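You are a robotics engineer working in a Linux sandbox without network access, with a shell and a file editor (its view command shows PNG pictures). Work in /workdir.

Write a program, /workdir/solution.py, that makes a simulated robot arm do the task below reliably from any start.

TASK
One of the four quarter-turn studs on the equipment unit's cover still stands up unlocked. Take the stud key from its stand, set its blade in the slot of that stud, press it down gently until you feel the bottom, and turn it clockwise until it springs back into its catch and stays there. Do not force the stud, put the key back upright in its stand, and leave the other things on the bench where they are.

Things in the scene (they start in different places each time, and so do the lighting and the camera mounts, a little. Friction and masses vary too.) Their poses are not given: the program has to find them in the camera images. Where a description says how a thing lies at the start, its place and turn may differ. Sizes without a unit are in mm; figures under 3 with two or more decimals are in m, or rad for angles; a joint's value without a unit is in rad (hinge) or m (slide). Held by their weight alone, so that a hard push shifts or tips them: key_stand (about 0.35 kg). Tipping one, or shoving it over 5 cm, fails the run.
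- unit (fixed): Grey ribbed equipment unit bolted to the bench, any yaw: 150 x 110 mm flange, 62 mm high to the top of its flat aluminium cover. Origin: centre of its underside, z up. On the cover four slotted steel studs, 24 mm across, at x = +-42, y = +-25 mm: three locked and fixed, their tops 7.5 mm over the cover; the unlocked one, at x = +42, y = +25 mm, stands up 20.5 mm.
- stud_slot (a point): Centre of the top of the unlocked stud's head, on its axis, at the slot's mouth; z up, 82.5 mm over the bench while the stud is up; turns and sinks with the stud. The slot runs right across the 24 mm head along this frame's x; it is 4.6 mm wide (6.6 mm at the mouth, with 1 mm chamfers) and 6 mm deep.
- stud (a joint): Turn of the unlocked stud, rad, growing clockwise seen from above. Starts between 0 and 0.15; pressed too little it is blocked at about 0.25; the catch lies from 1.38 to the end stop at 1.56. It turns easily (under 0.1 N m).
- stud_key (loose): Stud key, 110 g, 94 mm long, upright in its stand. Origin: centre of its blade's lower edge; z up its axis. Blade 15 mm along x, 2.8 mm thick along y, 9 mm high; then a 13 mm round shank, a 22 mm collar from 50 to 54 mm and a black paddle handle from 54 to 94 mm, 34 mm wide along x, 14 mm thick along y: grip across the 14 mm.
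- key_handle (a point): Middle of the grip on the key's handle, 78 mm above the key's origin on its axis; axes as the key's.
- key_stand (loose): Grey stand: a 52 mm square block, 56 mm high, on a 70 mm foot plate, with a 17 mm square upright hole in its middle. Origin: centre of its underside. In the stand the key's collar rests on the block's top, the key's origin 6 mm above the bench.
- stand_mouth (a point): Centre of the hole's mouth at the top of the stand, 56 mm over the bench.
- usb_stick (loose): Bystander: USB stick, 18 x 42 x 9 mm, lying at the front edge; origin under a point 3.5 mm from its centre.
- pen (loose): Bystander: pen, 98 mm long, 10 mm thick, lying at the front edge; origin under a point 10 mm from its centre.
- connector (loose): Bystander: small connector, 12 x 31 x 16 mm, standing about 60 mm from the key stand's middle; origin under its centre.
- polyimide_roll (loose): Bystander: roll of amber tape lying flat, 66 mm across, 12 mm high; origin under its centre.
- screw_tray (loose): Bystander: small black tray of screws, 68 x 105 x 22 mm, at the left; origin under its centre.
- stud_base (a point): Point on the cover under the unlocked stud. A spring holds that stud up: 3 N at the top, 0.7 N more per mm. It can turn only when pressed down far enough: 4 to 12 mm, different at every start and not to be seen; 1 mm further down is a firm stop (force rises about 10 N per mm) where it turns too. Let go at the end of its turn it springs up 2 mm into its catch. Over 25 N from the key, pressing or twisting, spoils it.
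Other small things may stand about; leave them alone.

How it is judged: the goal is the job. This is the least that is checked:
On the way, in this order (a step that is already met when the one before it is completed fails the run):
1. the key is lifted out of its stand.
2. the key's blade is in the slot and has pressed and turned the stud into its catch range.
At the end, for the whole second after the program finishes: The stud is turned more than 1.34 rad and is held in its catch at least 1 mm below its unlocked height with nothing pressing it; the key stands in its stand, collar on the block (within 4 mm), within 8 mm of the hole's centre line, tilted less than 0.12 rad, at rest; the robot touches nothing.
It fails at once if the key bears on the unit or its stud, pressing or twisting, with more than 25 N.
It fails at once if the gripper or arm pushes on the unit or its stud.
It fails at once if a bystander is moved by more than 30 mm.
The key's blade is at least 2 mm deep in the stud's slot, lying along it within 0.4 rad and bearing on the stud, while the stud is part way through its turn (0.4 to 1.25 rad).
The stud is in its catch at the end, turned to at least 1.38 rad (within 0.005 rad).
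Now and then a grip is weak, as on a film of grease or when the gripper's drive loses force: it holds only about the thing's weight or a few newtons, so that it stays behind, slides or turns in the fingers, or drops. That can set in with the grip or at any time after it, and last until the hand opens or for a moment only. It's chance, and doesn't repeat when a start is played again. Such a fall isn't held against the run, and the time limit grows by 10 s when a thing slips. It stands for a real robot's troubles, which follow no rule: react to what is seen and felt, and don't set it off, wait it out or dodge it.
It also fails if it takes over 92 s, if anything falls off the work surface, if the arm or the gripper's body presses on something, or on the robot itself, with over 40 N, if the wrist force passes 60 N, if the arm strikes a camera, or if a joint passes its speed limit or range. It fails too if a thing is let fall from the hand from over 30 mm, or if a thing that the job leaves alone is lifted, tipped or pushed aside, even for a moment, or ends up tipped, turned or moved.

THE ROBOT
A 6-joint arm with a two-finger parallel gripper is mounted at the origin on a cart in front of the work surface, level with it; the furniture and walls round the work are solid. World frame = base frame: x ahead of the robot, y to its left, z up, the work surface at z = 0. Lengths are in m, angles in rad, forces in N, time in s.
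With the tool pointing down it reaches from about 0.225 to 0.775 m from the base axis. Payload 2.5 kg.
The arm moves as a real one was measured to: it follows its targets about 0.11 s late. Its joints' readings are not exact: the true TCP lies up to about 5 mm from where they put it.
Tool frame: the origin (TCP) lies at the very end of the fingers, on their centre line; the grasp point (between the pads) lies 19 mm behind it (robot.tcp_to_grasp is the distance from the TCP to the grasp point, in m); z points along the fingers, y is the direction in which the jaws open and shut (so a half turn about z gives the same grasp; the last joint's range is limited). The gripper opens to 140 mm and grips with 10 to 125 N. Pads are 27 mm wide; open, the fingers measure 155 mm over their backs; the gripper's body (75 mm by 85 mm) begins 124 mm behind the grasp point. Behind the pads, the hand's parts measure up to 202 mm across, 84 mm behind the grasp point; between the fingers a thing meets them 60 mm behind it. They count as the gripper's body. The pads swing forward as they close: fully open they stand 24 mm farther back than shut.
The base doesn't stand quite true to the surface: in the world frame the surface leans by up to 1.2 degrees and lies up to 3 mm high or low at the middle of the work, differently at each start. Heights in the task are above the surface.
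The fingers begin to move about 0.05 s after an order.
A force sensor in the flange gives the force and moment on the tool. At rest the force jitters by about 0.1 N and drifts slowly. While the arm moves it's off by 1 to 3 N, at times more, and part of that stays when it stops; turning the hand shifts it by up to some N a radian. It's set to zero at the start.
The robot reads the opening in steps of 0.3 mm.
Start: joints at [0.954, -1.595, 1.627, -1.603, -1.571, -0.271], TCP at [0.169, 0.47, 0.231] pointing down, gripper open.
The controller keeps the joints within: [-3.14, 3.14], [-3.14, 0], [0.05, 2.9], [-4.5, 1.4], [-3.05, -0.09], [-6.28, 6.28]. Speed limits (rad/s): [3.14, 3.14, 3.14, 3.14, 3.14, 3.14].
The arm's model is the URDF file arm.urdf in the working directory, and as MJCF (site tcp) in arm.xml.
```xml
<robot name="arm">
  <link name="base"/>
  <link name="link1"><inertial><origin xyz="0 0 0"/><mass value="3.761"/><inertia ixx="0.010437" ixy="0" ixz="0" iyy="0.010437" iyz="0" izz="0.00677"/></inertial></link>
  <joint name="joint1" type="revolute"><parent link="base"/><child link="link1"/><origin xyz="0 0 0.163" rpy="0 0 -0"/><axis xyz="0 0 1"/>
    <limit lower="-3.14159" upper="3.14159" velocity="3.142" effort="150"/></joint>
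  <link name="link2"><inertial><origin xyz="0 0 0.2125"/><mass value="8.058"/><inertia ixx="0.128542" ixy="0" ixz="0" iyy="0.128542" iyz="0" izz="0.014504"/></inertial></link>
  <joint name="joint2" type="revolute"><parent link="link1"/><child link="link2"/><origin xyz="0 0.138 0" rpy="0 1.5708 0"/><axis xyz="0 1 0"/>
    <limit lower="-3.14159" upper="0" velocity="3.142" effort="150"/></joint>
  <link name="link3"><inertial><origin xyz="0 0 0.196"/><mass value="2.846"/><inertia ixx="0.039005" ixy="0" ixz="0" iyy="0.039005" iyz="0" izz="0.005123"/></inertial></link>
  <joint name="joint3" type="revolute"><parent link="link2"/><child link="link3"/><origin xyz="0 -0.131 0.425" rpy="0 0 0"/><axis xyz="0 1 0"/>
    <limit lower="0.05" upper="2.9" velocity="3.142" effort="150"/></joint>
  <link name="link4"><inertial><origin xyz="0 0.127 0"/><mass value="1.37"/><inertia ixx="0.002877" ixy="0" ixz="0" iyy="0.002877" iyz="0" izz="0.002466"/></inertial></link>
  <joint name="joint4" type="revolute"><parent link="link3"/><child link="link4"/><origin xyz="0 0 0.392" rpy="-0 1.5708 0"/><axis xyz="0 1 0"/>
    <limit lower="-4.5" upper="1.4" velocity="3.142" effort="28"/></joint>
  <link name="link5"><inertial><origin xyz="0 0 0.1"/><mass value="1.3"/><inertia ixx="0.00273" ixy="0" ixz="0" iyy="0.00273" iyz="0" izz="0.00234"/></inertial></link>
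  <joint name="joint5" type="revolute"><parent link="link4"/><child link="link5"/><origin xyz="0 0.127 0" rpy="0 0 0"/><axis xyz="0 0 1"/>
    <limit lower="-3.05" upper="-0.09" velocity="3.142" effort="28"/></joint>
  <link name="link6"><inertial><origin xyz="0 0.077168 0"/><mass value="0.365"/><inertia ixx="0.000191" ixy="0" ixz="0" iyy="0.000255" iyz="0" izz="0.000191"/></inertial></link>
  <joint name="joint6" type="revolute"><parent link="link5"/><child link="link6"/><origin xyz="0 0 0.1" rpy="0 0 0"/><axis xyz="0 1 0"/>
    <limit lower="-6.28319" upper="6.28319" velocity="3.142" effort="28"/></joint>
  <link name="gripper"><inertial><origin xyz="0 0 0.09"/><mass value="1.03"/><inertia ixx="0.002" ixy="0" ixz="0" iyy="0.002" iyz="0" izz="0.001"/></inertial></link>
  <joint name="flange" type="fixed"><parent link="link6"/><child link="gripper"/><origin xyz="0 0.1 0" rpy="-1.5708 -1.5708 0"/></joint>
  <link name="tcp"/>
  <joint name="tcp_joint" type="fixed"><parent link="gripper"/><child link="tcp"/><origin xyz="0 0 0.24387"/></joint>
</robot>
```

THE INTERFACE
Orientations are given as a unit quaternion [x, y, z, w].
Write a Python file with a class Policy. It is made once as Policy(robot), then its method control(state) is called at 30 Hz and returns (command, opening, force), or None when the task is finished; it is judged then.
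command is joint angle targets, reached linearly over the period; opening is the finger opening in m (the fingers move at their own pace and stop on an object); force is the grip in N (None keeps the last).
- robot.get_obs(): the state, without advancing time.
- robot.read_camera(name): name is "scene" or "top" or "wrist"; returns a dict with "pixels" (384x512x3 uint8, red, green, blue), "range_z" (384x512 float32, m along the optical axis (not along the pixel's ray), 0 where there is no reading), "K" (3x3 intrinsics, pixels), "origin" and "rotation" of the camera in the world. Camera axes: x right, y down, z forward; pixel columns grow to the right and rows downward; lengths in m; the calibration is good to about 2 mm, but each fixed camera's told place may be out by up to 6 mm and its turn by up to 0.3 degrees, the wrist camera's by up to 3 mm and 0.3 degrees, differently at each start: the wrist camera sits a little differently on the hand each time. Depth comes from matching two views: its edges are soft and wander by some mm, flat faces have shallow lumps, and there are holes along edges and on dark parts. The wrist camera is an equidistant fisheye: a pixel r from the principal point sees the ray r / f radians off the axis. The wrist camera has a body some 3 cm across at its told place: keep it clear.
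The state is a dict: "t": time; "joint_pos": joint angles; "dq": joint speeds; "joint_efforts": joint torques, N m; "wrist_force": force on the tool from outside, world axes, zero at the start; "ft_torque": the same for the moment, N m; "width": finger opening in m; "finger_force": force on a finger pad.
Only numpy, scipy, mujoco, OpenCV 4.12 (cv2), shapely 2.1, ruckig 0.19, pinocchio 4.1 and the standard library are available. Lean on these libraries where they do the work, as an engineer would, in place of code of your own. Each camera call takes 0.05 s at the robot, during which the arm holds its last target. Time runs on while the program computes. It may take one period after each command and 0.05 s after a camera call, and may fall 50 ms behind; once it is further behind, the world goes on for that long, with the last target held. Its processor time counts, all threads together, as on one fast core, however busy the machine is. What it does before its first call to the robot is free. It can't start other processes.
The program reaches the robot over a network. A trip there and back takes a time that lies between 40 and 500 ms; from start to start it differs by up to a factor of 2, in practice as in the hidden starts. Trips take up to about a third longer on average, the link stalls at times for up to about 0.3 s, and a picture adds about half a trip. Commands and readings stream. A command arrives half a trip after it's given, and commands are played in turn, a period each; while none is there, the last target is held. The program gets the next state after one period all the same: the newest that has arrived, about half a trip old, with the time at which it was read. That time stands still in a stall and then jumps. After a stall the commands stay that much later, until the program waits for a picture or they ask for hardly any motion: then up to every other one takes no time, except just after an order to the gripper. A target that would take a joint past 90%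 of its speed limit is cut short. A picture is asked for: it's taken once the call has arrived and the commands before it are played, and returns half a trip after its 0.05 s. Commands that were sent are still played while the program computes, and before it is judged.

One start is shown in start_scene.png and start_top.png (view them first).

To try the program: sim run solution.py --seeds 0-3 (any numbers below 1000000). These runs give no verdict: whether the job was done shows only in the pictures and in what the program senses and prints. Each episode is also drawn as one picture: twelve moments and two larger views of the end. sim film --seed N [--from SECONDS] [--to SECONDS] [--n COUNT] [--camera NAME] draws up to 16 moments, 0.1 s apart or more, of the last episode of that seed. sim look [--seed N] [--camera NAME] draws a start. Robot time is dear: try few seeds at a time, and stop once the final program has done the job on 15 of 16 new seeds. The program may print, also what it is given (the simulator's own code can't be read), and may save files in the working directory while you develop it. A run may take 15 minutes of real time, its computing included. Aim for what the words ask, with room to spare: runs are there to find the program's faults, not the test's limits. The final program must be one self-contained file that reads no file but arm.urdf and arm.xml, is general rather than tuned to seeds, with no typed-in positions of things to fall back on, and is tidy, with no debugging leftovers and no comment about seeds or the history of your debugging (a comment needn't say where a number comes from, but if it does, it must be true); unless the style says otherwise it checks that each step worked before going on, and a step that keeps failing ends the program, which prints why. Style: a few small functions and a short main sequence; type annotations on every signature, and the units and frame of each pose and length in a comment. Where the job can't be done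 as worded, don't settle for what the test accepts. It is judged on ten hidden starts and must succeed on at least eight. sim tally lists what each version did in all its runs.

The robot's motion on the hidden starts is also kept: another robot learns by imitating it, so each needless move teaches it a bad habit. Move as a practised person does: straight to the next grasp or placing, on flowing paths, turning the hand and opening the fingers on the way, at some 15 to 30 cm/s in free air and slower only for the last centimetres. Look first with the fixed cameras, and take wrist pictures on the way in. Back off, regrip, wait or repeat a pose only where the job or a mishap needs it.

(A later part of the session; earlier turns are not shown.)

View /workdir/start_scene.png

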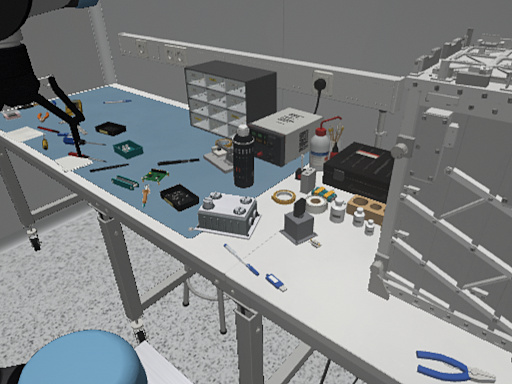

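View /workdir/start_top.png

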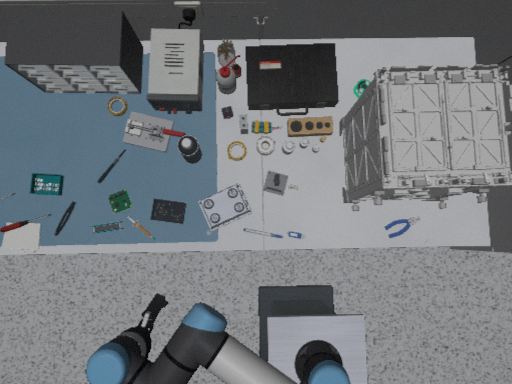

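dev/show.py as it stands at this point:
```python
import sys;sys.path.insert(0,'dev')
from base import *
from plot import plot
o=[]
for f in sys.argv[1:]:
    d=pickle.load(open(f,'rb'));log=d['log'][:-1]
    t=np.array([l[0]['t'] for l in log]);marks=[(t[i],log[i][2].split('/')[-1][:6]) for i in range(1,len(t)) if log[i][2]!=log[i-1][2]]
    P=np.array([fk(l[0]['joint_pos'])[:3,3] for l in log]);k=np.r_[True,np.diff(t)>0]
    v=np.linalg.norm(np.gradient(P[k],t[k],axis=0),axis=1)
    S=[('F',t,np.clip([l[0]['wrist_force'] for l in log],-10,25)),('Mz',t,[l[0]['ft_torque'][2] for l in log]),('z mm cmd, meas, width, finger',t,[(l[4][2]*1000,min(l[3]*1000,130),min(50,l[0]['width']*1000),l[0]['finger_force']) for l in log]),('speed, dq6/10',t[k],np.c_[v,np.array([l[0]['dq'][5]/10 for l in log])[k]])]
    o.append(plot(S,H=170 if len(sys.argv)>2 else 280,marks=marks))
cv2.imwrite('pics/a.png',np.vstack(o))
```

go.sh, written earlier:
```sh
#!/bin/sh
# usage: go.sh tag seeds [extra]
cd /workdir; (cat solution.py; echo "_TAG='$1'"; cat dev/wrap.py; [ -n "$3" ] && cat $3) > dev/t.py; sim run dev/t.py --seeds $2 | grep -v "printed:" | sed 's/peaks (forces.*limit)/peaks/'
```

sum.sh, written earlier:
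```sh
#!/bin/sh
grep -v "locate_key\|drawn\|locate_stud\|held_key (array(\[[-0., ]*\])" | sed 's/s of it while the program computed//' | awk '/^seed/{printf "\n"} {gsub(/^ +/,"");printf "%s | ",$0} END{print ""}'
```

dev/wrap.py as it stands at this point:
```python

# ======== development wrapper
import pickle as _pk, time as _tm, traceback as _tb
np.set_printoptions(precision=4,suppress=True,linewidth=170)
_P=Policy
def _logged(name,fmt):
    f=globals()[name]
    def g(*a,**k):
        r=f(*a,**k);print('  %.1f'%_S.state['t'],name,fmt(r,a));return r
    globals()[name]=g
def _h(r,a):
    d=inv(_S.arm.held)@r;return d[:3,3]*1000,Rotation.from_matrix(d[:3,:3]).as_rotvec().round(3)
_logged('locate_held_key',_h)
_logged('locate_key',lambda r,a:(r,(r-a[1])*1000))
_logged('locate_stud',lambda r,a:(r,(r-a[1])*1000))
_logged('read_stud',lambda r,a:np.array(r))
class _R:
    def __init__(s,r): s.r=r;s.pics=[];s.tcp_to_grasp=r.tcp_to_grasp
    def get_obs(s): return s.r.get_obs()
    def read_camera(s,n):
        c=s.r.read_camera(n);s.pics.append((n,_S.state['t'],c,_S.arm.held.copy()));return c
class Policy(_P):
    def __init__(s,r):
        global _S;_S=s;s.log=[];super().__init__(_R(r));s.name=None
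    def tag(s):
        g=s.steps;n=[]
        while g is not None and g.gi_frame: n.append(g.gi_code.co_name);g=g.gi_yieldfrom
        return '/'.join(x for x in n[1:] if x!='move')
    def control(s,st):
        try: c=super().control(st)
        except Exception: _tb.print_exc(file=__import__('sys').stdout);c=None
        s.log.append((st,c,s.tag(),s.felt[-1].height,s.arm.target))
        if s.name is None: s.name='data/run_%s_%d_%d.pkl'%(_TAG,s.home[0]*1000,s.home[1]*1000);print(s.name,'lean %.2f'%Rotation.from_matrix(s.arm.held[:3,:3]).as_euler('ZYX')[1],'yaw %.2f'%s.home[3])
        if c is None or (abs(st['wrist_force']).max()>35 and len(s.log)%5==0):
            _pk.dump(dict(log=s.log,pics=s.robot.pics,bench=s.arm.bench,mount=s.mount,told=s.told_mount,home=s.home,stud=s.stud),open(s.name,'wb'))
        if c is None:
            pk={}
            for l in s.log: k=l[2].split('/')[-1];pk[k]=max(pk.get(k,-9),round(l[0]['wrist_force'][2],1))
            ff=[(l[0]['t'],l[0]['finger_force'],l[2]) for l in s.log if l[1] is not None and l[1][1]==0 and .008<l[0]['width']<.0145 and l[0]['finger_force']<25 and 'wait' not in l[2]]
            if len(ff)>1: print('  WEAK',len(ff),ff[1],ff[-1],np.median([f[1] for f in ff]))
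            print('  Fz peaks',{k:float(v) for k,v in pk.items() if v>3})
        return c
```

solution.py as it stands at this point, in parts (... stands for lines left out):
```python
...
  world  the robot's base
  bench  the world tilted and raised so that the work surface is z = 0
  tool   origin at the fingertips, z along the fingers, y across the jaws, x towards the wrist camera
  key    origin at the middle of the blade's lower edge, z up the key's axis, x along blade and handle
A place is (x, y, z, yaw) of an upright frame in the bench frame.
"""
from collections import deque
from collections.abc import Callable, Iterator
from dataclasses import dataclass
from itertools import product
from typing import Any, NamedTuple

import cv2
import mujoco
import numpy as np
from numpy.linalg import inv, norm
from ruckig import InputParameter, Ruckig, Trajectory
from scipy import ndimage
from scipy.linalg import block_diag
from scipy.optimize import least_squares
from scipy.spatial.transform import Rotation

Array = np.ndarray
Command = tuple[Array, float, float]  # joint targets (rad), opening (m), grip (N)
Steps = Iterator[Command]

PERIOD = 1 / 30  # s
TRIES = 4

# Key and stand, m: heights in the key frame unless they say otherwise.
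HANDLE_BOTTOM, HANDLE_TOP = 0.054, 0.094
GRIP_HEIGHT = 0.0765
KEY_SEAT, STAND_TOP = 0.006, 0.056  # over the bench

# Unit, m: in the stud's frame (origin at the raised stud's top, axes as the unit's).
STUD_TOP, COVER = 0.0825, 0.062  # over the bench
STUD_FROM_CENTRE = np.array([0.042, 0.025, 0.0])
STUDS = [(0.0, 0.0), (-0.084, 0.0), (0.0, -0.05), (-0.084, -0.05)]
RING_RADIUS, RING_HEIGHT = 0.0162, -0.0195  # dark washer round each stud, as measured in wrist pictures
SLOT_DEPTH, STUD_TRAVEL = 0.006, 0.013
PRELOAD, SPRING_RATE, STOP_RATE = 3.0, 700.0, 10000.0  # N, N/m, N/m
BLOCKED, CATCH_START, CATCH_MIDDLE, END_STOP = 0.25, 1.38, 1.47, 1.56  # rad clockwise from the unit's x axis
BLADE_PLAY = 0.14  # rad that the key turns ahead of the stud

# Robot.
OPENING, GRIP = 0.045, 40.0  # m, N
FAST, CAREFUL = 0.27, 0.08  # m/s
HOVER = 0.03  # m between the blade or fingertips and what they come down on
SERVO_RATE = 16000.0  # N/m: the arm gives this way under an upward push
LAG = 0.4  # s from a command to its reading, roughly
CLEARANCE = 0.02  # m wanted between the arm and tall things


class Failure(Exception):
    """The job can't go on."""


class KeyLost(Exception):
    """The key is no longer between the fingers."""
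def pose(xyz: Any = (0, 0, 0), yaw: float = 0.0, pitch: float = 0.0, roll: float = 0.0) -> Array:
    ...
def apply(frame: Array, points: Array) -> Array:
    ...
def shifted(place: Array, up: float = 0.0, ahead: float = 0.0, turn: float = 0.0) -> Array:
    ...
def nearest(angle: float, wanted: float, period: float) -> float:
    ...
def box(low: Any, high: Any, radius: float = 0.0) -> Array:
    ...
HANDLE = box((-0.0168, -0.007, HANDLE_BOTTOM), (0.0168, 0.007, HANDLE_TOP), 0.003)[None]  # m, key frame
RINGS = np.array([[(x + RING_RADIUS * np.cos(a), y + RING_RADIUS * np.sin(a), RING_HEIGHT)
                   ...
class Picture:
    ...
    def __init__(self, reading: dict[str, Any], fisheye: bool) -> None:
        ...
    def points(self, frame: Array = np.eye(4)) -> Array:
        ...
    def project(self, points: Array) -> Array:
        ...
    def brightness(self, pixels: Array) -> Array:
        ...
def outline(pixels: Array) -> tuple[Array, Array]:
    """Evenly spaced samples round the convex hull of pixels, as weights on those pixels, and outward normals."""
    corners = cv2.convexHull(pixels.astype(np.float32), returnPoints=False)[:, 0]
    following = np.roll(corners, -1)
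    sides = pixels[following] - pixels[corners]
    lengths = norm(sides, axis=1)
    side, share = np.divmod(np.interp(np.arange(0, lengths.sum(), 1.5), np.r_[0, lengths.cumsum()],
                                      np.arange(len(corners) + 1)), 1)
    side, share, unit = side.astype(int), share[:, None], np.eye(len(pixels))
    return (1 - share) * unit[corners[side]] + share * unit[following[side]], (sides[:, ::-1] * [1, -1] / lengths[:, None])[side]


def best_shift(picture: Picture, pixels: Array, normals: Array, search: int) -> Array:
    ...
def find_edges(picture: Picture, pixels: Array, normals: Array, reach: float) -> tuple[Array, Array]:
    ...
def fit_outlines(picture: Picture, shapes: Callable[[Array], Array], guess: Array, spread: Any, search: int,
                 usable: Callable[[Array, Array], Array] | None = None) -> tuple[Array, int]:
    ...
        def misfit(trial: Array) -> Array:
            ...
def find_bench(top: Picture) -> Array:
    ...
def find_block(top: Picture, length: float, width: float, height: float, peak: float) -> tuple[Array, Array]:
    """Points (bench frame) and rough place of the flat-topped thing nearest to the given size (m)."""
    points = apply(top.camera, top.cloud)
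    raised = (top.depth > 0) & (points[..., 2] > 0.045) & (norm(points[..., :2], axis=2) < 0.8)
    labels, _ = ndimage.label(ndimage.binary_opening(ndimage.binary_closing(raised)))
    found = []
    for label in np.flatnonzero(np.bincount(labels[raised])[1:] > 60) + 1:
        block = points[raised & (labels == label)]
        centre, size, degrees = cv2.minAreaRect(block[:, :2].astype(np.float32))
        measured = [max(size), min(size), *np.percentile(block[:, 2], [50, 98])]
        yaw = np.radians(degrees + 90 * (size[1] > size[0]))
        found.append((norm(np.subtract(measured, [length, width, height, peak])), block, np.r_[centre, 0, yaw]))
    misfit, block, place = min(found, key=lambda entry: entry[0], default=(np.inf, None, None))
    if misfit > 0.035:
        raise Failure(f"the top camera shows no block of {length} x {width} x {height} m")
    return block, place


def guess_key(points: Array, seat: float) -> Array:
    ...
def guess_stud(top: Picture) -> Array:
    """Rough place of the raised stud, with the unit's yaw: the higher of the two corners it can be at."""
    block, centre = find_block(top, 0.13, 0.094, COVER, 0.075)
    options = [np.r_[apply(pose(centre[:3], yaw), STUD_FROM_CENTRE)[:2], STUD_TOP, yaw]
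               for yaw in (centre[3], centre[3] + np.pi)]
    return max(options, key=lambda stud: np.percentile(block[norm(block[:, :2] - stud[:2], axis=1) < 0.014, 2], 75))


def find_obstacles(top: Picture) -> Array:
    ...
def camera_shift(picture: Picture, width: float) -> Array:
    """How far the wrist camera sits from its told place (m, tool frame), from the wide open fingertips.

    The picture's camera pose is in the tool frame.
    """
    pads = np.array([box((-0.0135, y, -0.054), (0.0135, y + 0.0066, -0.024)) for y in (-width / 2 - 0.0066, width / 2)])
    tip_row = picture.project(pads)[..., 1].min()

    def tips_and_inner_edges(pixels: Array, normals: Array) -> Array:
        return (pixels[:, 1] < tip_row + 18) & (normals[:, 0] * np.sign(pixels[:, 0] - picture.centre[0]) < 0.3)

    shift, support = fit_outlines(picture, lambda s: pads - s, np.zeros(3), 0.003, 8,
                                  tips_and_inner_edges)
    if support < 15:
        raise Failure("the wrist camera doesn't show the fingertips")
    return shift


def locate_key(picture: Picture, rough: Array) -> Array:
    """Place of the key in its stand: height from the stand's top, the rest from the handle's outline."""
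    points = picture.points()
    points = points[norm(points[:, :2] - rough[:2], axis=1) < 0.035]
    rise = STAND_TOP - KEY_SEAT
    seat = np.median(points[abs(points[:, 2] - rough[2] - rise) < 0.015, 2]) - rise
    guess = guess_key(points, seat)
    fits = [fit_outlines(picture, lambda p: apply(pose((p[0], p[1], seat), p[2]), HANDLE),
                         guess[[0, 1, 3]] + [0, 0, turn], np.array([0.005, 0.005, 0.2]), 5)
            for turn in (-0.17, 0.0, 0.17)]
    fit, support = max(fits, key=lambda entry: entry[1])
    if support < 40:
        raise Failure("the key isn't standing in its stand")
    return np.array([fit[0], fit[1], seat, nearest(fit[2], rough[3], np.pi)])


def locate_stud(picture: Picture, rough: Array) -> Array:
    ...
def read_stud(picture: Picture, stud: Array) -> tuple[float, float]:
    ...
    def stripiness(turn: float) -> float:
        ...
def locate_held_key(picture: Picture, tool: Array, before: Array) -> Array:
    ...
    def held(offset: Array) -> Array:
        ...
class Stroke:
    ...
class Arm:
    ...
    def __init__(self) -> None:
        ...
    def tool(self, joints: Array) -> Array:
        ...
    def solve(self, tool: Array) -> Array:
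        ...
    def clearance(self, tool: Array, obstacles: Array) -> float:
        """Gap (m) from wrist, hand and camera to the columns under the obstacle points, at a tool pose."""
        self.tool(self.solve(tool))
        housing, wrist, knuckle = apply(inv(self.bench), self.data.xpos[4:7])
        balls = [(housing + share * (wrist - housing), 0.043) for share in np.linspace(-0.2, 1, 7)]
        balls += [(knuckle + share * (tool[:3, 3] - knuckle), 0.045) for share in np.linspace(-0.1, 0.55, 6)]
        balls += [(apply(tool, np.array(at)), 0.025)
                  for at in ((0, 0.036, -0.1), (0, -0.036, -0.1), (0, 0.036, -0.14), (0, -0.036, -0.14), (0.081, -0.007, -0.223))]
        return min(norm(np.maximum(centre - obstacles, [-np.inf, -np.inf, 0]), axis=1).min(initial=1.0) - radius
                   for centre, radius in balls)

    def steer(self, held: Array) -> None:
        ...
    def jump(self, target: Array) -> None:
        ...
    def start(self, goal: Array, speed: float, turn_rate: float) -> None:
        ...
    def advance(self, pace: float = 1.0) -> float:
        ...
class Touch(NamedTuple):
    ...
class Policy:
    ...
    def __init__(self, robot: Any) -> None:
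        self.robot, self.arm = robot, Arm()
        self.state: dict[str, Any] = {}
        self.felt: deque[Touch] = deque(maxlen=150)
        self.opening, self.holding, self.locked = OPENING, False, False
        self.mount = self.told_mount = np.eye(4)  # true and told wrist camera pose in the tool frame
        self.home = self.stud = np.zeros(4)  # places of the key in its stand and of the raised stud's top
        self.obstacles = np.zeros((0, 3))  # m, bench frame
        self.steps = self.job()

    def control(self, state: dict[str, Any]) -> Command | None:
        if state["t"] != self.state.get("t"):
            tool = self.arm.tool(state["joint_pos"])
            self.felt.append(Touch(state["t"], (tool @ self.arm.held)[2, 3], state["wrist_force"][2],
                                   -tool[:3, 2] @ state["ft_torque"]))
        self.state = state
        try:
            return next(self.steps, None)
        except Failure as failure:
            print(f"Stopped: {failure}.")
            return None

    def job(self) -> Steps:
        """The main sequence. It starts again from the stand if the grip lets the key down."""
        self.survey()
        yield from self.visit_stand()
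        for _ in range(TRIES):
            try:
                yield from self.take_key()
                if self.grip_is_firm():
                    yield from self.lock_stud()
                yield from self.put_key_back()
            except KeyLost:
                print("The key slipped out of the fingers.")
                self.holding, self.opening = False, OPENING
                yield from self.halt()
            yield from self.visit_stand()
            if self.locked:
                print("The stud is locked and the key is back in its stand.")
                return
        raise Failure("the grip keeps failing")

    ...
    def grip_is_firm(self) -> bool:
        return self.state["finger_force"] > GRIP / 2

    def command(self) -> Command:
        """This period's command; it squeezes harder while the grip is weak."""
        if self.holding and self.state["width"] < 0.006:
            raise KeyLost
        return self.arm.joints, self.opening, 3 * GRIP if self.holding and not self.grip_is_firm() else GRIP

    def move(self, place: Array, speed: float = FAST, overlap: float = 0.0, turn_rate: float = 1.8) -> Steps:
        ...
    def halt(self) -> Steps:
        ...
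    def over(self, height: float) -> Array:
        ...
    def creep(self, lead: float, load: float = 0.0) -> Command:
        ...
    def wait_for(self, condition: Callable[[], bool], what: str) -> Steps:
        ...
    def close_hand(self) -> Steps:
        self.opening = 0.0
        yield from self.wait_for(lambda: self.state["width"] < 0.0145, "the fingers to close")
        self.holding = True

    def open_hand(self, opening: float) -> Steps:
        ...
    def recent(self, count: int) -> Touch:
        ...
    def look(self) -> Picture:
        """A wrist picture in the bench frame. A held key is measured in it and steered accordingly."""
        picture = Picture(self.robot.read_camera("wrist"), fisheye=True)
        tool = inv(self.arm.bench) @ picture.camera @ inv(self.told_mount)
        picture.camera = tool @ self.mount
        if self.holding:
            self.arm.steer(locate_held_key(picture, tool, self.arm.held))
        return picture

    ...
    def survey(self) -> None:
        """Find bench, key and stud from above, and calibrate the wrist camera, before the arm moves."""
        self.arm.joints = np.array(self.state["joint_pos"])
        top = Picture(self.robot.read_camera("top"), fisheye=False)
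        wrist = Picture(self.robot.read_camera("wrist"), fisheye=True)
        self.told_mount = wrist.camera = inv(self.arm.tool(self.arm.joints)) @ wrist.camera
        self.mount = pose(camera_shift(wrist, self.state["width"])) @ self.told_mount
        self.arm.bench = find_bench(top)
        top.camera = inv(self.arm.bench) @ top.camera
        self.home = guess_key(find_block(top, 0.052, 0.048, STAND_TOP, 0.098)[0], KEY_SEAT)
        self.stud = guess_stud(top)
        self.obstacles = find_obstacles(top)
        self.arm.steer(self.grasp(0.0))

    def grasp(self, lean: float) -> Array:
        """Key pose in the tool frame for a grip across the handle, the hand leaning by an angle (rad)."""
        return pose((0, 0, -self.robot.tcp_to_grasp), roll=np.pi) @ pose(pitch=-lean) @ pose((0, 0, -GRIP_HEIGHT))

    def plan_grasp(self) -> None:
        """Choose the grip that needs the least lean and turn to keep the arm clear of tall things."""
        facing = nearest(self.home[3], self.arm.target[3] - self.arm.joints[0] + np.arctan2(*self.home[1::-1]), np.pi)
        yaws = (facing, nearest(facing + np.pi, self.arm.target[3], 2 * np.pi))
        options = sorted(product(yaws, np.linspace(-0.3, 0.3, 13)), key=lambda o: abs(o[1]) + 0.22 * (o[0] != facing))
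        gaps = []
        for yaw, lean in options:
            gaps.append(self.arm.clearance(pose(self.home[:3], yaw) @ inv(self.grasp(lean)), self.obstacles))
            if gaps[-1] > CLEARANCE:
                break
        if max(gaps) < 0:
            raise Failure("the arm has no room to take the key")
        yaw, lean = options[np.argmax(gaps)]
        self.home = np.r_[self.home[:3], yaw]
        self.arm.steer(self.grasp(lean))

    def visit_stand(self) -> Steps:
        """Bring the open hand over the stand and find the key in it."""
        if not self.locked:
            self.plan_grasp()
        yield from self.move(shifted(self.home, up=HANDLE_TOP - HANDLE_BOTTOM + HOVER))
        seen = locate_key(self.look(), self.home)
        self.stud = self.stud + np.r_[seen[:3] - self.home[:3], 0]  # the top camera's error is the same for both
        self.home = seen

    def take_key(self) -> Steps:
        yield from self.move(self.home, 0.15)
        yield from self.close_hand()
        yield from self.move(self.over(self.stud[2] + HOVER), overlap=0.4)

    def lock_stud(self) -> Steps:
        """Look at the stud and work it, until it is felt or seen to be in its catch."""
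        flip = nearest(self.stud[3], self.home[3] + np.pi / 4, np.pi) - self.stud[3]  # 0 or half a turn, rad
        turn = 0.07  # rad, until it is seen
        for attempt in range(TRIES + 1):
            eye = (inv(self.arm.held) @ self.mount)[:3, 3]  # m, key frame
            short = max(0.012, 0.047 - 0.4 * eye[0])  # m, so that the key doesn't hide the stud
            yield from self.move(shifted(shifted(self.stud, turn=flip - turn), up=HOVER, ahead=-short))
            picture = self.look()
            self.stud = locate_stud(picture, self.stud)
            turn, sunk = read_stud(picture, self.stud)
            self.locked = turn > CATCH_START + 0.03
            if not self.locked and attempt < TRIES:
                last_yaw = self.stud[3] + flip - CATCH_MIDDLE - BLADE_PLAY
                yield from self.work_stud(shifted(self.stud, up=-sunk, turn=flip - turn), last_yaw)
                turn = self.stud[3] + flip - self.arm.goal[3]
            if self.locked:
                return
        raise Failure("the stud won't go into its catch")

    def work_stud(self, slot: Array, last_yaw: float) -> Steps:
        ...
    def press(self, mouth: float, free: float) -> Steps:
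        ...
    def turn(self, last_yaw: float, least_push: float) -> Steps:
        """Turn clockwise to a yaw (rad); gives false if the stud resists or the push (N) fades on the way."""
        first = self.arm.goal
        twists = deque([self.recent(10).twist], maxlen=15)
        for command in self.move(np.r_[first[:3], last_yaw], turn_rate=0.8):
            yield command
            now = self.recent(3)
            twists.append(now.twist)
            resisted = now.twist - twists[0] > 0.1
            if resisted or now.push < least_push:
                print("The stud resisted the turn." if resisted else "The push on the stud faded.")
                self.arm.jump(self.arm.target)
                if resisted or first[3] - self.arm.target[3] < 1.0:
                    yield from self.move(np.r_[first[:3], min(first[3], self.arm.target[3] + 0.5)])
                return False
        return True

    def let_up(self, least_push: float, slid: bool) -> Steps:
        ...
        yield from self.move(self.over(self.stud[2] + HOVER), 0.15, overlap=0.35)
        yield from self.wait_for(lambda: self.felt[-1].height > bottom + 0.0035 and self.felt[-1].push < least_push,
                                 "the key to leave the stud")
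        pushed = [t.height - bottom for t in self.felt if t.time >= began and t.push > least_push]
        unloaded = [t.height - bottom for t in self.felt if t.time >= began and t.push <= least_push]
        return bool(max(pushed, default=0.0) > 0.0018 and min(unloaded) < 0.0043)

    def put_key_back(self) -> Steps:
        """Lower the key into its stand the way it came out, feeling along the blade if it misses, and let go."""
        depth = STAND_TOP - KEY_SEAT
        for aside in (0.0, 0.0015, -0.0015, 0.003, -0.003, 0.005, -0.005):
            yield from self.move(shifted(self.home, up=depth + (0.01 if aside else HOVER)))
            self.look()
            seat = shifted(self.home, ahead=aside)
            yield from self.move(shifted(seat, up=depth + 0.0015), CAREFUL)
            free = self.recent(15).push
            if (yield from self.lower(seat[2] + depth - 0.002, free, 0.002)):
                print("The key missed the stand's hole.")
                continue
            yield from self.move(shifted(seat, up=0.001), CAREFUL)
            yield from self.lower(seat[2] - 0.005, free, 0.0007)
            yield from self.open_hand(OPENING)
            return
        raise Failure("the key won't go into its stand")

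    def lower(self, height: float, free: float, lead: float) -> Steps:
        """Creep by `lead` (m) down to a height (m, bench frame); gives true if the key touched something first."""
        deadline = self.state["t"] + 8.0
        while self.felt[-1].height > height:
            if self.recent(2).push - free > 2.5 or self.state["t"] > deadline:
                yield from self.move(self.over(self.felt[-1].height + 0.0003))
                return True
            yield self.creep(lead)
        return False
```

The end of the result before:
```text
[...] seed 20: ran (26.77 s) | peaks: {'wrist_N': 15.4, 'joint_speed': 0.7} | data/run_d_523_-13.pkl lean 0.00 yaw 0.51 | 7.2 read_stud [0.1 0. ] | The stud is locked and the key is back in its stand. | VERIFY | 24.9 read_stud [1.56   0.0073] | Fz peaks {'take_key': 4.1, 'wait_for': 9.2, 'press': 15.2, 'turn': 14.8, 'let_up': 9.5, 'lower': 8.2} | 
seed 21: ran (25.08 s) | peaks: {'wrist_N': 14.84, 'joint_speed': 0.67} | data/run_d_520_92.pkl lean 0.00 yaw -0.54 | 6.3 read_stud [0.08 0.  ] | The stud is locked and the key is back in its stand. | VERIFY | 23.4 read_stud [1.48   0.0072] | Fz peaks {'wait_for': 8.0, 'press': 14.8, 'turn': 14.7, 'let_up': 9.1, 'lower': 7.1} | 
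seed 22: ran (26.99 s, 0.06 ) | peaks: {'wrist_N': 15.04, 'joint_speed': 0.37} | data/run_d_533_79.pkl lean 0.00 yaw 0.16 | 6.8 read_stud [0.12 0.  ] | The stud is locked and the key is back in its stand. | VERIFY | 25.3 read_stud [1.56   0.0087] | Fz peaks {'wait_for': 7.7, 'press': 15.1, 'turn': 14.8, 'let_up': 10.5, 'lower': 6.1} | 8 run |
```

```bash
cd /workdir; sed -i 's/^BLADE_PLAY = 0.14/BLADE_PLAY = 0.13/' solution.py
cat > dev/f1.py <<'E'
# key really gripped higher and tilted, but the program believes the planned grip
def _take(s):
    believed=s.arm.held
    s.arm.steer(believed@pose((0,0,.07))@pose((0,0,-_DZ),pitch=_TILT)@pose((0,0,-.07)))
    yield from s.move(s.home,.15);yield from s.close_hand()
    yield from s.move(s.over(s.stud[2]+HOVER-_DZ));print('TRUE',(inv(believed)@s.arm.held)[:3,3]*1000)
    s.arm.steer(believed)
Policy.take_key=_take
E
(echo "_DZ=.014;_TILT=.15"; cat dev/f1.py dev/verify.py) > dev/x1.py
(echo "_DZ=.006;_TILT=-.1"; cat dev/f1.py dev/verify.py) > dev/x2.py
cat > dev/x3.py <<'E'
# faked fading of the push part way through the turn, and a forced regrip in the slot
_ctl=Policy.control;_lu=Policy.let_up
def _c(s,st):
    if s.tag().endswith('turn'):
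        s.n=getattr(s,'n',0)+1
        if s.n in(18,19,20,80,81,82): st=dict(st,wrist_force=st['wrist_force']-[0,0,6])
    return _ctl(s,st)
Policy.control=_c
Policy.let_up=lambda s,a,b:_lu(s,a,True)
E
cat dev/verify.py >> dev/x3.py
dev/go.sh e 23,24 dev/x1.py | dev/sum.sh; dev/go.sh e 25 dev/x2.py | dev/sum.sh;  dev/go.sh e 26,27 dev/x3.py | dev/sum.sh; sim film --seed 18 --from 3.5 --to 5.5 --n 4 --camera top
```

```text

seed 23: ran (26.25 s) | peaks: {'wrist_N': 14.92, 'joint_speed': 0.33} | data/run_e_463_74.pkl lean 0.00 yaw 0.53 | TRUE [-10.4607   0.     -13.214 ] | 6.6 locate_held_key (array([-11.6582,   0.    , -13.0693]), array([ 0.   ,  0.167, -0.   ])) | 6.6 read_stud [0.02 0.  ] | The stud is locked and the key is back in its stand. | VERIFY | 24.5 read_stud [1.56   0.0069] | Fz peaks {'_take': 10.9, 'wait_for': 8.7, 'press': 14.6, 'turn': 14.6, 'let_up': 9.7, 'lower': 6.3} | 
seed 24: ran (26.62 s, 0.07 ) | peaks: {'wrist_N': 14.2, 'joint_speed': 0.47} | data/run_e_594_-10.pkl lean -0.10 yaw -0.59 | TRUE [-10.4607  -0.     -13.214 ] | 7.6 locate_held_key (array([-10.5592,   0.    , -13.7372]), array([-0.   ,  0.149, -0.   ])) | 7.6 read_stud [0.08 0.  ] | The stud is locked and the key is back in its stand. | VERIFY | 25.0 read_stud [1.48   0.0043] | Fz peaks {'_take': 24.8, 'wait_for': 9.3, 'press': 13.7, 'turn': 13.4, 'let_up': 7.0, 'lower': 8.5} | 2 run | 

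seed 25: ran (27.5 s) | peaks: {'wrist_N': 15.87, 'joint_speed': 0.63} | data/run_e_451_-2.pkl lean 0.00 yaw 0.19 | TRUE [ 6.9883  0.     -5.6503] | 7.0 locate_held_key (array([ 7.1238,  0.    , -6.4852]), array([-0.   , -0.106,  0.   ])) | 7.0 read_stud [0.06 0.  ] | The stud is locked and the key is back in its stand. | VERIFY | 25.8 read_stud [1.56   0.0098] | Fz peaks {'_take': 6.0, 'wait_for': 8.3, 'press': 15.9, 'turn': 16.2, 'let_up': 11.1, 'lower': 6.7} | 1 run | 

seed 26: ran (30.18 s, 0.07 ) | peaks: {'wrist_N': 15.29, 'joint_speed': 0.68} | data/run_e_476_127.pkl lean 0.00 yaw 1.14 | 6.2 read_stud [0.14 0.  ] | The push on the stud faded. | The push on the stud faded. | The grip is weak: gripping again. | The stud is locked and the key is back in its stand. | VERIFY | 28.4 read_stud [1.46  0.007] | Fz peaks {'take_key': 3.7, 'wait_for': 7.1, 'press': 14.3, 'turn': 14.5, 'let_up': 8.6, 'lower': 4.3} | 
seed 27: ran (32.87 s) | peaks: {'wrist_N': 16.93, 'joint_speed': 0.34} | data/run_e_555_18.pkl lean 0.00 yaw 0.16 | 7.3 read_stud [0.12 0.  ] | The push on the stud faded. | The push on the stud faded. | The grip is weak: gripping again. | The stud is locked and the key is back in its stand. | VERIFY | 31.1 read_stud [1.56   0.0081] | Fz peaks {'take_key': 13.1, 'wait_for': 8.2, 'press': 16.3, 'turn': 16.2, 'let_up': 10.3} | 2 run | 
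picture: /workdir/pics/part_3_18.png
```

View /workdir/pics/part_3_18.png

```bash
cd /workdir; python dev/show.py data/run_e_555_18.pkl data/run_d_523_-13.pkl
```

View /workdir/pics/a.png

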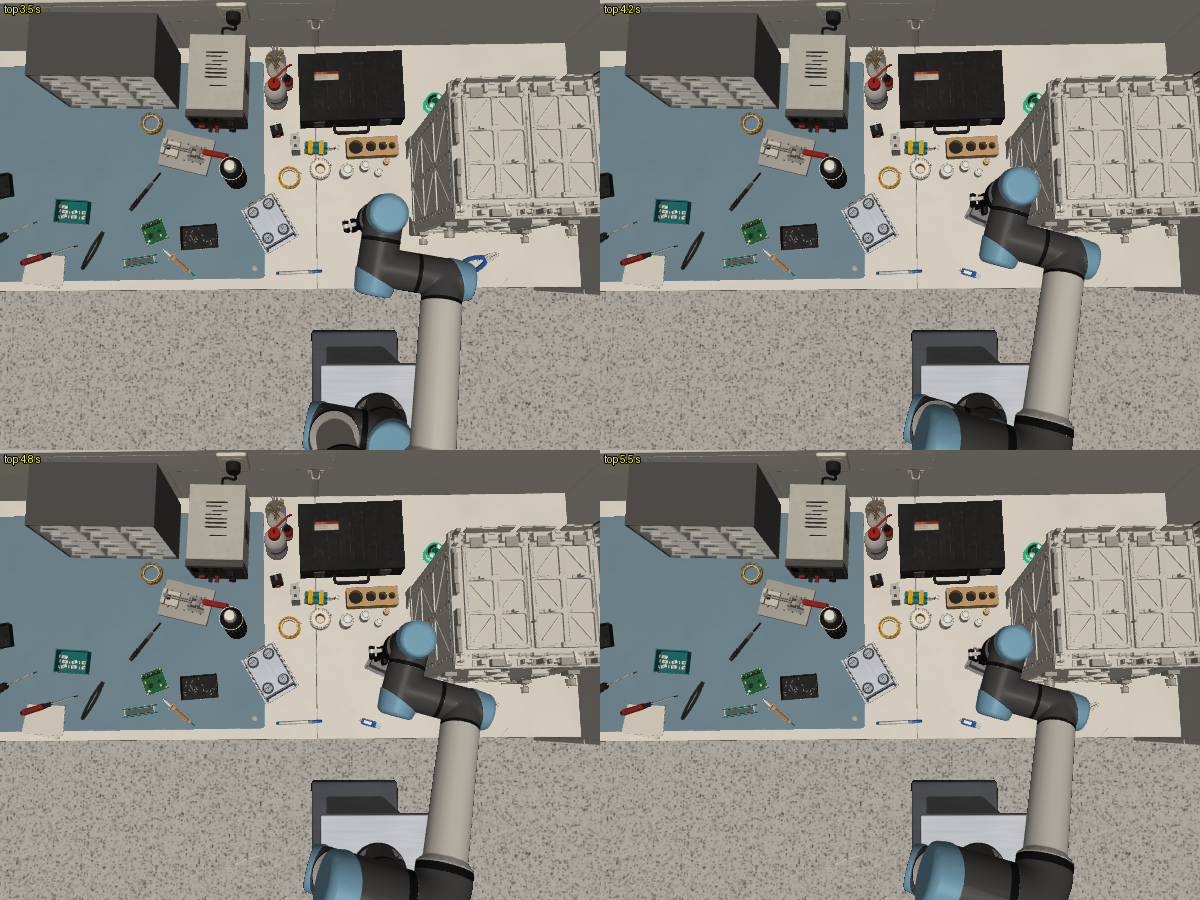

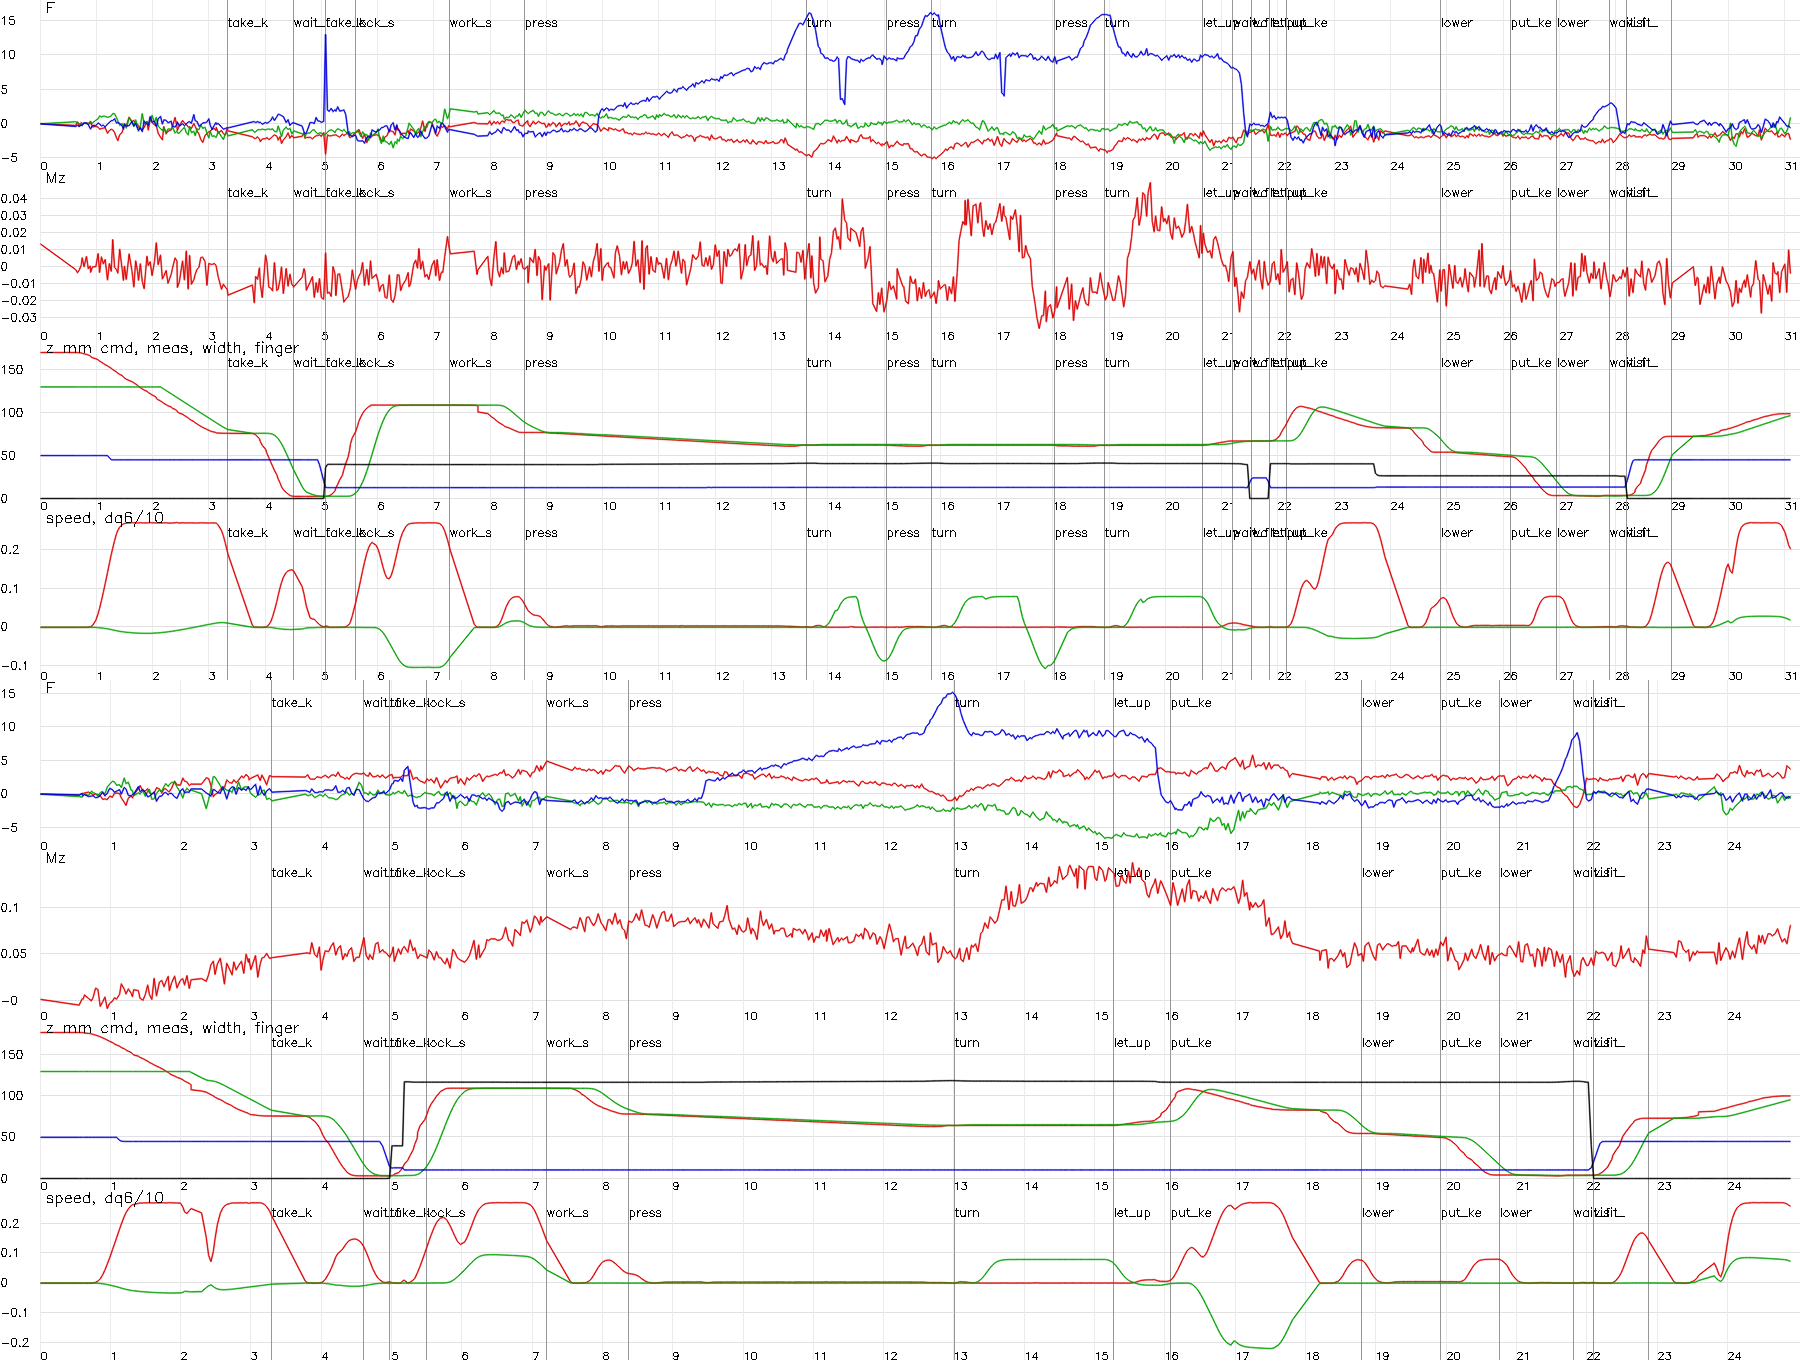

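```bash
cd /workdir; python - <<'E'
exec(open('dev/ed.py').read())
rep("import Callable, Iterator","import Callable, Generator")
rep("Steps = Iterator[Command]","Steps = Generator[Command, None, Any]")
rep('''                yield from self.take_key()
                if self.grip_is_firm():
                    yield from self.lock_stud()
                yield from self.put_key_back()
''','''                if (yield from self.take_key()):
                    yield from self.lock_stud()
                    yield from self.enter_stand()
                yield from self.seat_key()
''')
rep('''        return self.state["finger_force"] > GRIP / 2''','''        return self.state["finger_force"] > 0.8 * GRIP

    def check_key(self) -> None:
        if self.holding and self.state["width"] < 0.006:
            raise KeyLost''')
rep('''        if self.holding and self.state["width"] < 0.006:
            raise KeyLost
        return self.arm''','''        self.check_key()
        return self.arm''')
rep('''"the fingers to close")
''','''"the fingers to close")
        settled = self.state["t"] + 0.06
        yield from self.wait_for(lambda: self.grip_is_firm() or self.state["t"] > settled, "the grip to build up")
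''')
rep('''        if self.holding:
            self.arm.steer(locate''','''        self.state = self.robot.get_obs()
        self.check_key()
        if self.holding:
            self.arm.steer(locate''')
rep('''        if state["t"] != self.state.get("t"):''','''        if not self.felt or state["t"] > self.felt[-1].time:''')
rep('''        self.obstacles = np.zeros((0, 3))  # m, bench frame
''','''        self.grip = np.eye(4)  # planned key pose in the tool frame
''')
between("        self.obstacles = find_obstacles","    def lock_stud",'''        self.arm.steer(self.grasp(0.0))
        self.plan_grasp(find_obstacles(top))

    def grasp(self, lean: float) -> Array:
        """Key pose in the tool frame for a grip across the handle, the hand leaning by an angle (rad)."""
        return pose((0, 0, -self.robot.tcp_to_grasp), roll=np.pi) @ pose(pitch=-lean) @ pose((0, 0, -GRIP_HEIGHT))

    def plan_grasp(self, obstacles: Array) -> None:
        """Choose the grip that needs the least lean and wrist turn to keep clear of obstacles (m, bench frame)."""
        swing = np.arctan2(self.home[1], self.home[0]) - self.arm.joints[0]  # of the base on the way there, rad
        handy = nearest(self.home[3], self.arm.target[3] + swing, np.pi)
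        yaws = handy, nearest(handy + np.pi, self.arm.target[3], 2 * np.pi)
        options = sorted(product(yaws, np.linspace(-0.3, 0.3, 13)), key=lambda o: abs(o[1]) + 0.22 * (o[0] != handy))
        gaps = []
        for yaw, lean in options:
            gaps.append(self.arm.clearance(pose(self.home[:3], yaw) @ inv(self.grasp(lean)), obstacles))
            if gaps[-1] > CLEARANCE:
                break
        if max(gaps) < 0:
            raise Failure("the arm has no room to take the key")
        self.home[3], lean = options[np.argmax(gaps)]
        self.grip = self.grasp(lean)
        self.arm.steer(self.grip)

    def visit_stand(self) -> Steps:
        """Bring the open hand over the stand and find the key in it."""
        yield from self.move(shifted(self.home, up=HANDLE_TOP - HANDLE_BOTTOM + HOVER))
        seen = locate_key(self.look(), self.home)
        self.stud = self.stud + np.r_[seen[:3] - self.home[:3], 0]  # the top camera errs alike for both
        self.home = seen

    def take_key(self) -> Steps:
        """Grip and lift the key; gives false, with the blade in the stand's hole, if the grip is weak."""
        self.arm.steer(self.grip)
        yield from self.move(self.home, 0.15)
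        yield from self.close_hand()
        for command in self.move(self.over(self.stud[2] + HOVER), overlap=0.4):
            yield command
            if not self.grip_is_firm():
                print("The grip is weak: setting the key down again.")
                yield from self.halt()
                self.look()
                if self.arm.goal[2] > self.home[2] + HOLE_DEPTH - 0.003:
                    yield from self.enter_stand()
                return False
        return True

''')
rep('''                if resisted or first[3] - self.arm.target[3] < 1.0:
                    yield from self.move(np.r_[first[:3], min(first[3], self.arm.target[3] + 0.5)])
''','''                back = 0.5 if self.arm.target[3] > last_yaw + 0.6 else 0.1  # rad; never back against the catch
                yield from self.move(np.r_[first[:3], min(first[3], self.arm.target[3] + back)])
''')
between("    def put_key_back","    def lower",'''    def enter_stand(self) -> Steps:
        """Bring the blade into the stand's hole the way it came out, feeling along the blade if it misses."""
        mouth = shifted(self.home, up=HOLE_DEPTH)
        for ahead in (0.0, 0.0015, -0.0015, 0.003, -0.003, 0.005, -0.005):
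            yield from self.move(shifted(mouth, up=0.01 if ahead else HOVER))
            self.look()
            yield from self.move(shifted(mouth, up=0.0015, ahead=ahead), CAREFUL)
            if not (yield from self.lower(mouth[2] - 0.002, 0.002)):
                return
            print("The key missed the stand's hole.")
        raise Failure("the key won't go into its stand")

    def seat_key(self) -> Steps:
        """Lower the key down the hole until its collar rests on the block, and let go."""
        yield from self.move(self.over(self.home[2] + 0.001), CAREFUL)
        yield from self.lower(self.home[2] - 0.005, 0.0007)
        yield from self.open_hand(OPENING)

''')
rep("def lower(self, height: float, free: float, lead: float)","def lower(self, height: float, lead: float)")
rep('''        deadline = self.state["t"] + 8.0
''','''        free, deadline = self.recent(15).push, self.state["t"] + 8.0
''')
rep("KEY_SEAT, STAND_TOP = 0.006, 0.056  # over the bench\n","KEY_SEAT, STAND_TOP = 0.006, 0.056  # over the bench\nHOLE_DEPTH = STAND_TOP - KEY_SEAT  # how far the seated key reaches into the stand\n")
rep('''    rise = STAND_TOP - KEY_SEAT
    seat = np.median(points[abs(points[:, 2] - rough[2] - rise) < 0.015, 2]) - rise''','''    seat = np.median(points[abs(points[:, 2] - rough[2] - HOLE_DEPTH) < 0.015, 2]) - HOLE_DEPTH''')
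rep('''    side, share, unit = side.astype(int), share[:, None], np.eye(len(pixels))
    return (1 - share) * unit[corners[side]] + share * unit[following[side]], (sides[:, ::-1] * [1, -1] / lengths[:, None])[side]''','''    side, share, unit = side.astype(int), share[:, None], np.eye(len(pixels))
    weights = (1 - share) * unit[corners[side]] + share * unit[following[side]]
    return weights, sides[side, ::-1] * [1, -1] / lengths[side, None]''')
rep('''        balls += [(apply(tool, np.array(at)), 0.025)
                  for at in ((0, 0.036, -0.1), (0, -0.036, -0.1), (0, 0.036, -0.14), (0, -0.036, -0.14), (0.081, -0.007, -0.223))]''','''        balls += [(centre, 0.025) for centre in apply(tool, HAND_BALLS)]''')
rep("CLEARANCE = 0.02  # m wanted between the arm and tall things\n","""CLEARANCE = 0.02  # m wanted between the arm and tall things
HAND_BALLS = np.array([(0.081, -0.007, -0.223), *product([0], [-0.036, 0.036], [-0.1, -0.14])])  # m, tool frame
""")
rep("        balls += [(centre, 0.025) for centre in apply(tool, HAND_BALLS)]","        balls += [(centre, 0.025) for centre in apply(tool, HAND_BALLS)]  # camera and finger links")
save()
w=open('dev/wrap.py').read().replace("['finger_force']<25","['finger_force']<33");open('dev/wrap.py','w').write(w)
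E
awk 'length>120{print FILENAME": "FNR}' solution.py
cat > dev/v15.py <<'E'
import sys;sys.path.insert(0,'.')
import pickle,glob
src=open('solution.py').read().replace("    if misfit > 0.035:","    LOG.append(sorted(round(float(f[0])*1e3) for f in found)[:2])\n    if misfit > 0.035:").replace("    if support <","    LOG.append(support)\n    if support <").replace("    return max(options, key","    LOG.append([round(1e3*np.percentile(block[norm(block[:, :2] - stud[:2], axis=1) < 0.014, 2], 75)) for stud in options])\n    return max(options, key").replace("        self.grip = self.grasp(lean)","        LOG.append('gap %.0f lean %.2f yaw %.2f'%(max(gaps)*1e3,lean,self.home[3]));self.grip = self.grasp(lean)")
exec(src);seen=set()
for f in sorted(glob.glob('data/run_*')):
    if f[10:] in seen: continue
    seen.add(f[10:]);d=pickle.load(open(f,'rb'));LOG=[]
    class R:
        tcp_to_grasp=.0188
        def read_camera(s,n): return d['pics'][n=='wrist'][2]
    p=Policy(R());p.state=d['log'][0][0];p.survey()
    if len(d['pics'])>3:
        w=Picture(d['pics'][3][2],True);w.camera=inv(d['bench'])@w.camera@inv(d['told'])@d['mount']
        try: locate_stud(w,d['stud'])
        except Failure: pass
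    print(f[9:],LOG,'yaw err %.2f'%(p.home[3]-nearest(d['home'][3],p.home[3],np.pi)))
E
python dev/v15.py
```

```text
a_414_127.pkl [32, [6, 47], [2, 96], [78, 66], 'gap 160 lean 0.00 yaw -0.01', 266] yaw err -0.08
a_436_119.pkl [34, [4, 39], [2, 95], [78, 68], 'gap 155 lean 0.00 yaw -0.35', 178] yaw err -0.15
a_530_106.pkl [32, [5, 45], [5, 98], [74, 65], 'gap 77 lean 0.00 yaw 0.49', 168] yaw err -0.00
a_532_143.pkl [27, [7, 95], [2, 98], [67, 77], 'gap 85 lean 0.00 yaw 0.53', 253] yaw err -0.03
b_455_19.pkl [33, [7, 43], [3, 92], [67, 78], 'gap 89 lean 0.00 yaw 1.13', 270] yaw err -0.10
b_491_38.pkl [34, [2, 95], [3, 95], [66, 78], 'gap 66 lean 0.00 yaw -0.69', 80] yaw err 0.07
b_609_14.pkl [32, [3, 95], [4, 92], [67, 77], 'gap 25 lean -0.20 yaw -0.86', 266] yaw err -0.08
c_426_62.pkl [31, [4, 92], [2, 94], [77, 70], 'gap 131 lean 0.00 yaw 0.06', 158] yaw err 0.09
c_442_-5.pkl [29, [5, 94], [4, 91], [68, 79], 'gap 26 lean -0.05 yaw -0.90', 268] yaw err -0.12
c_453_29.pkl [31, [4, 93], [4, 95], [68, 77], 'gap 88 lean 0.00 yaw 0.46'] yaw err 0.00
c_490_24.pkl [34, [5, 94], [2, 96], [76, 67], 'gap 76 lean 0.00 yaw -0.13', 176] yaw err -0.17
c_513_-5.pkl [34, [4, 92], [5, 95], [80, 68], 'gap 33 lean 0.00 yaw 0.05'] yaw err 0.00
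c_514_-21.pkl [34, [5, 47], [5, 97], [65, 77], 'gap 24 lean 0.00 yaw -0.35'] yaw err 0.00
c_560_21.pkl [29, [5, 46], [6, 96], [64, 77], 'gap 36 lean 0.00 yaw -0.18', 152] yaw err 0.15
c_574_71.pkl [30, [2, 44], [3, 95], [67, 78], 'gap 25 lean 0.00 yaw -0.55', 273] yaw err 0.03
c_588_116.pkl [35, [4, 94], [3, 97], [68, 79], 'gap 39 lean 0.00 yaw -0.00', 155] yaw err -0.14
c_591_-13.pkl [28, [3, 93], [4, 94], [66, 75], 'gap 23 lean -0.05 yaw 0.03', 167] yaw err -0.06
c_596_12.pkl [36, [3, 99], [6, 91], [79, 68], 'gap 31 lean -0.10 yaw -0.52', 178] yaw err -0.07
c_597_75.pkl [32, [5, 47], [4, 97], [70, 80], 'gap 28 lean -0.05 yaw -1.04', 169] yaw err -0.02
d_512_4.pkl [28, [3, 98], [6, 96], [67, 80], 'gap 41 lean 0.00 yaw -0.11', 270] yaw err -0.14
d_520_92.pkl [38, [3, 94], [3, 93], [67, 80], 'gap 82 lean 0.00 yaw -0.54', 157] yaw err 0.06
d_523_-13.pkl [32, [5, 95], [3, 94], [79, 67], 'gap 38 lean 0.00 yaw 0.51', 147] yaw err -0.05
d_533_79.pkl [28, [5, 39], [3, 97], [79, 67], 'gap 64 lean 0.00 yaw 0.16', 152] yaw err 0.03
e_451_-2.pkl [30, [5, 93], [2, 93], [68, 79], 'gap 59 lean 0.00 yaw 0.19', 272] yaw err -0.01
e_463_74.pkl [31, [8, 97], [5, 100], [66, 80], 'gap 127 lean 0.00 yaw 0.53', 281] yaw err -0.08
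e_476_127.pkl [29, [6, 100], [8, 98], [67, 79], 'gap 110 lean 0.00 yaw 1.14', 273] yaw err -0.07
e_555_18.pkl [33, [5, 98], [5, 96], [75, 71], 'gap 50 lean 0.00 yaw 0.16', 177] yaw err -0.02
e_594_-10.pkl [35, [4, 94], [3, 95], [79, 69], 'gap 29 lean -0.10 yaw -0.59', 165] yaw err -0.23
```

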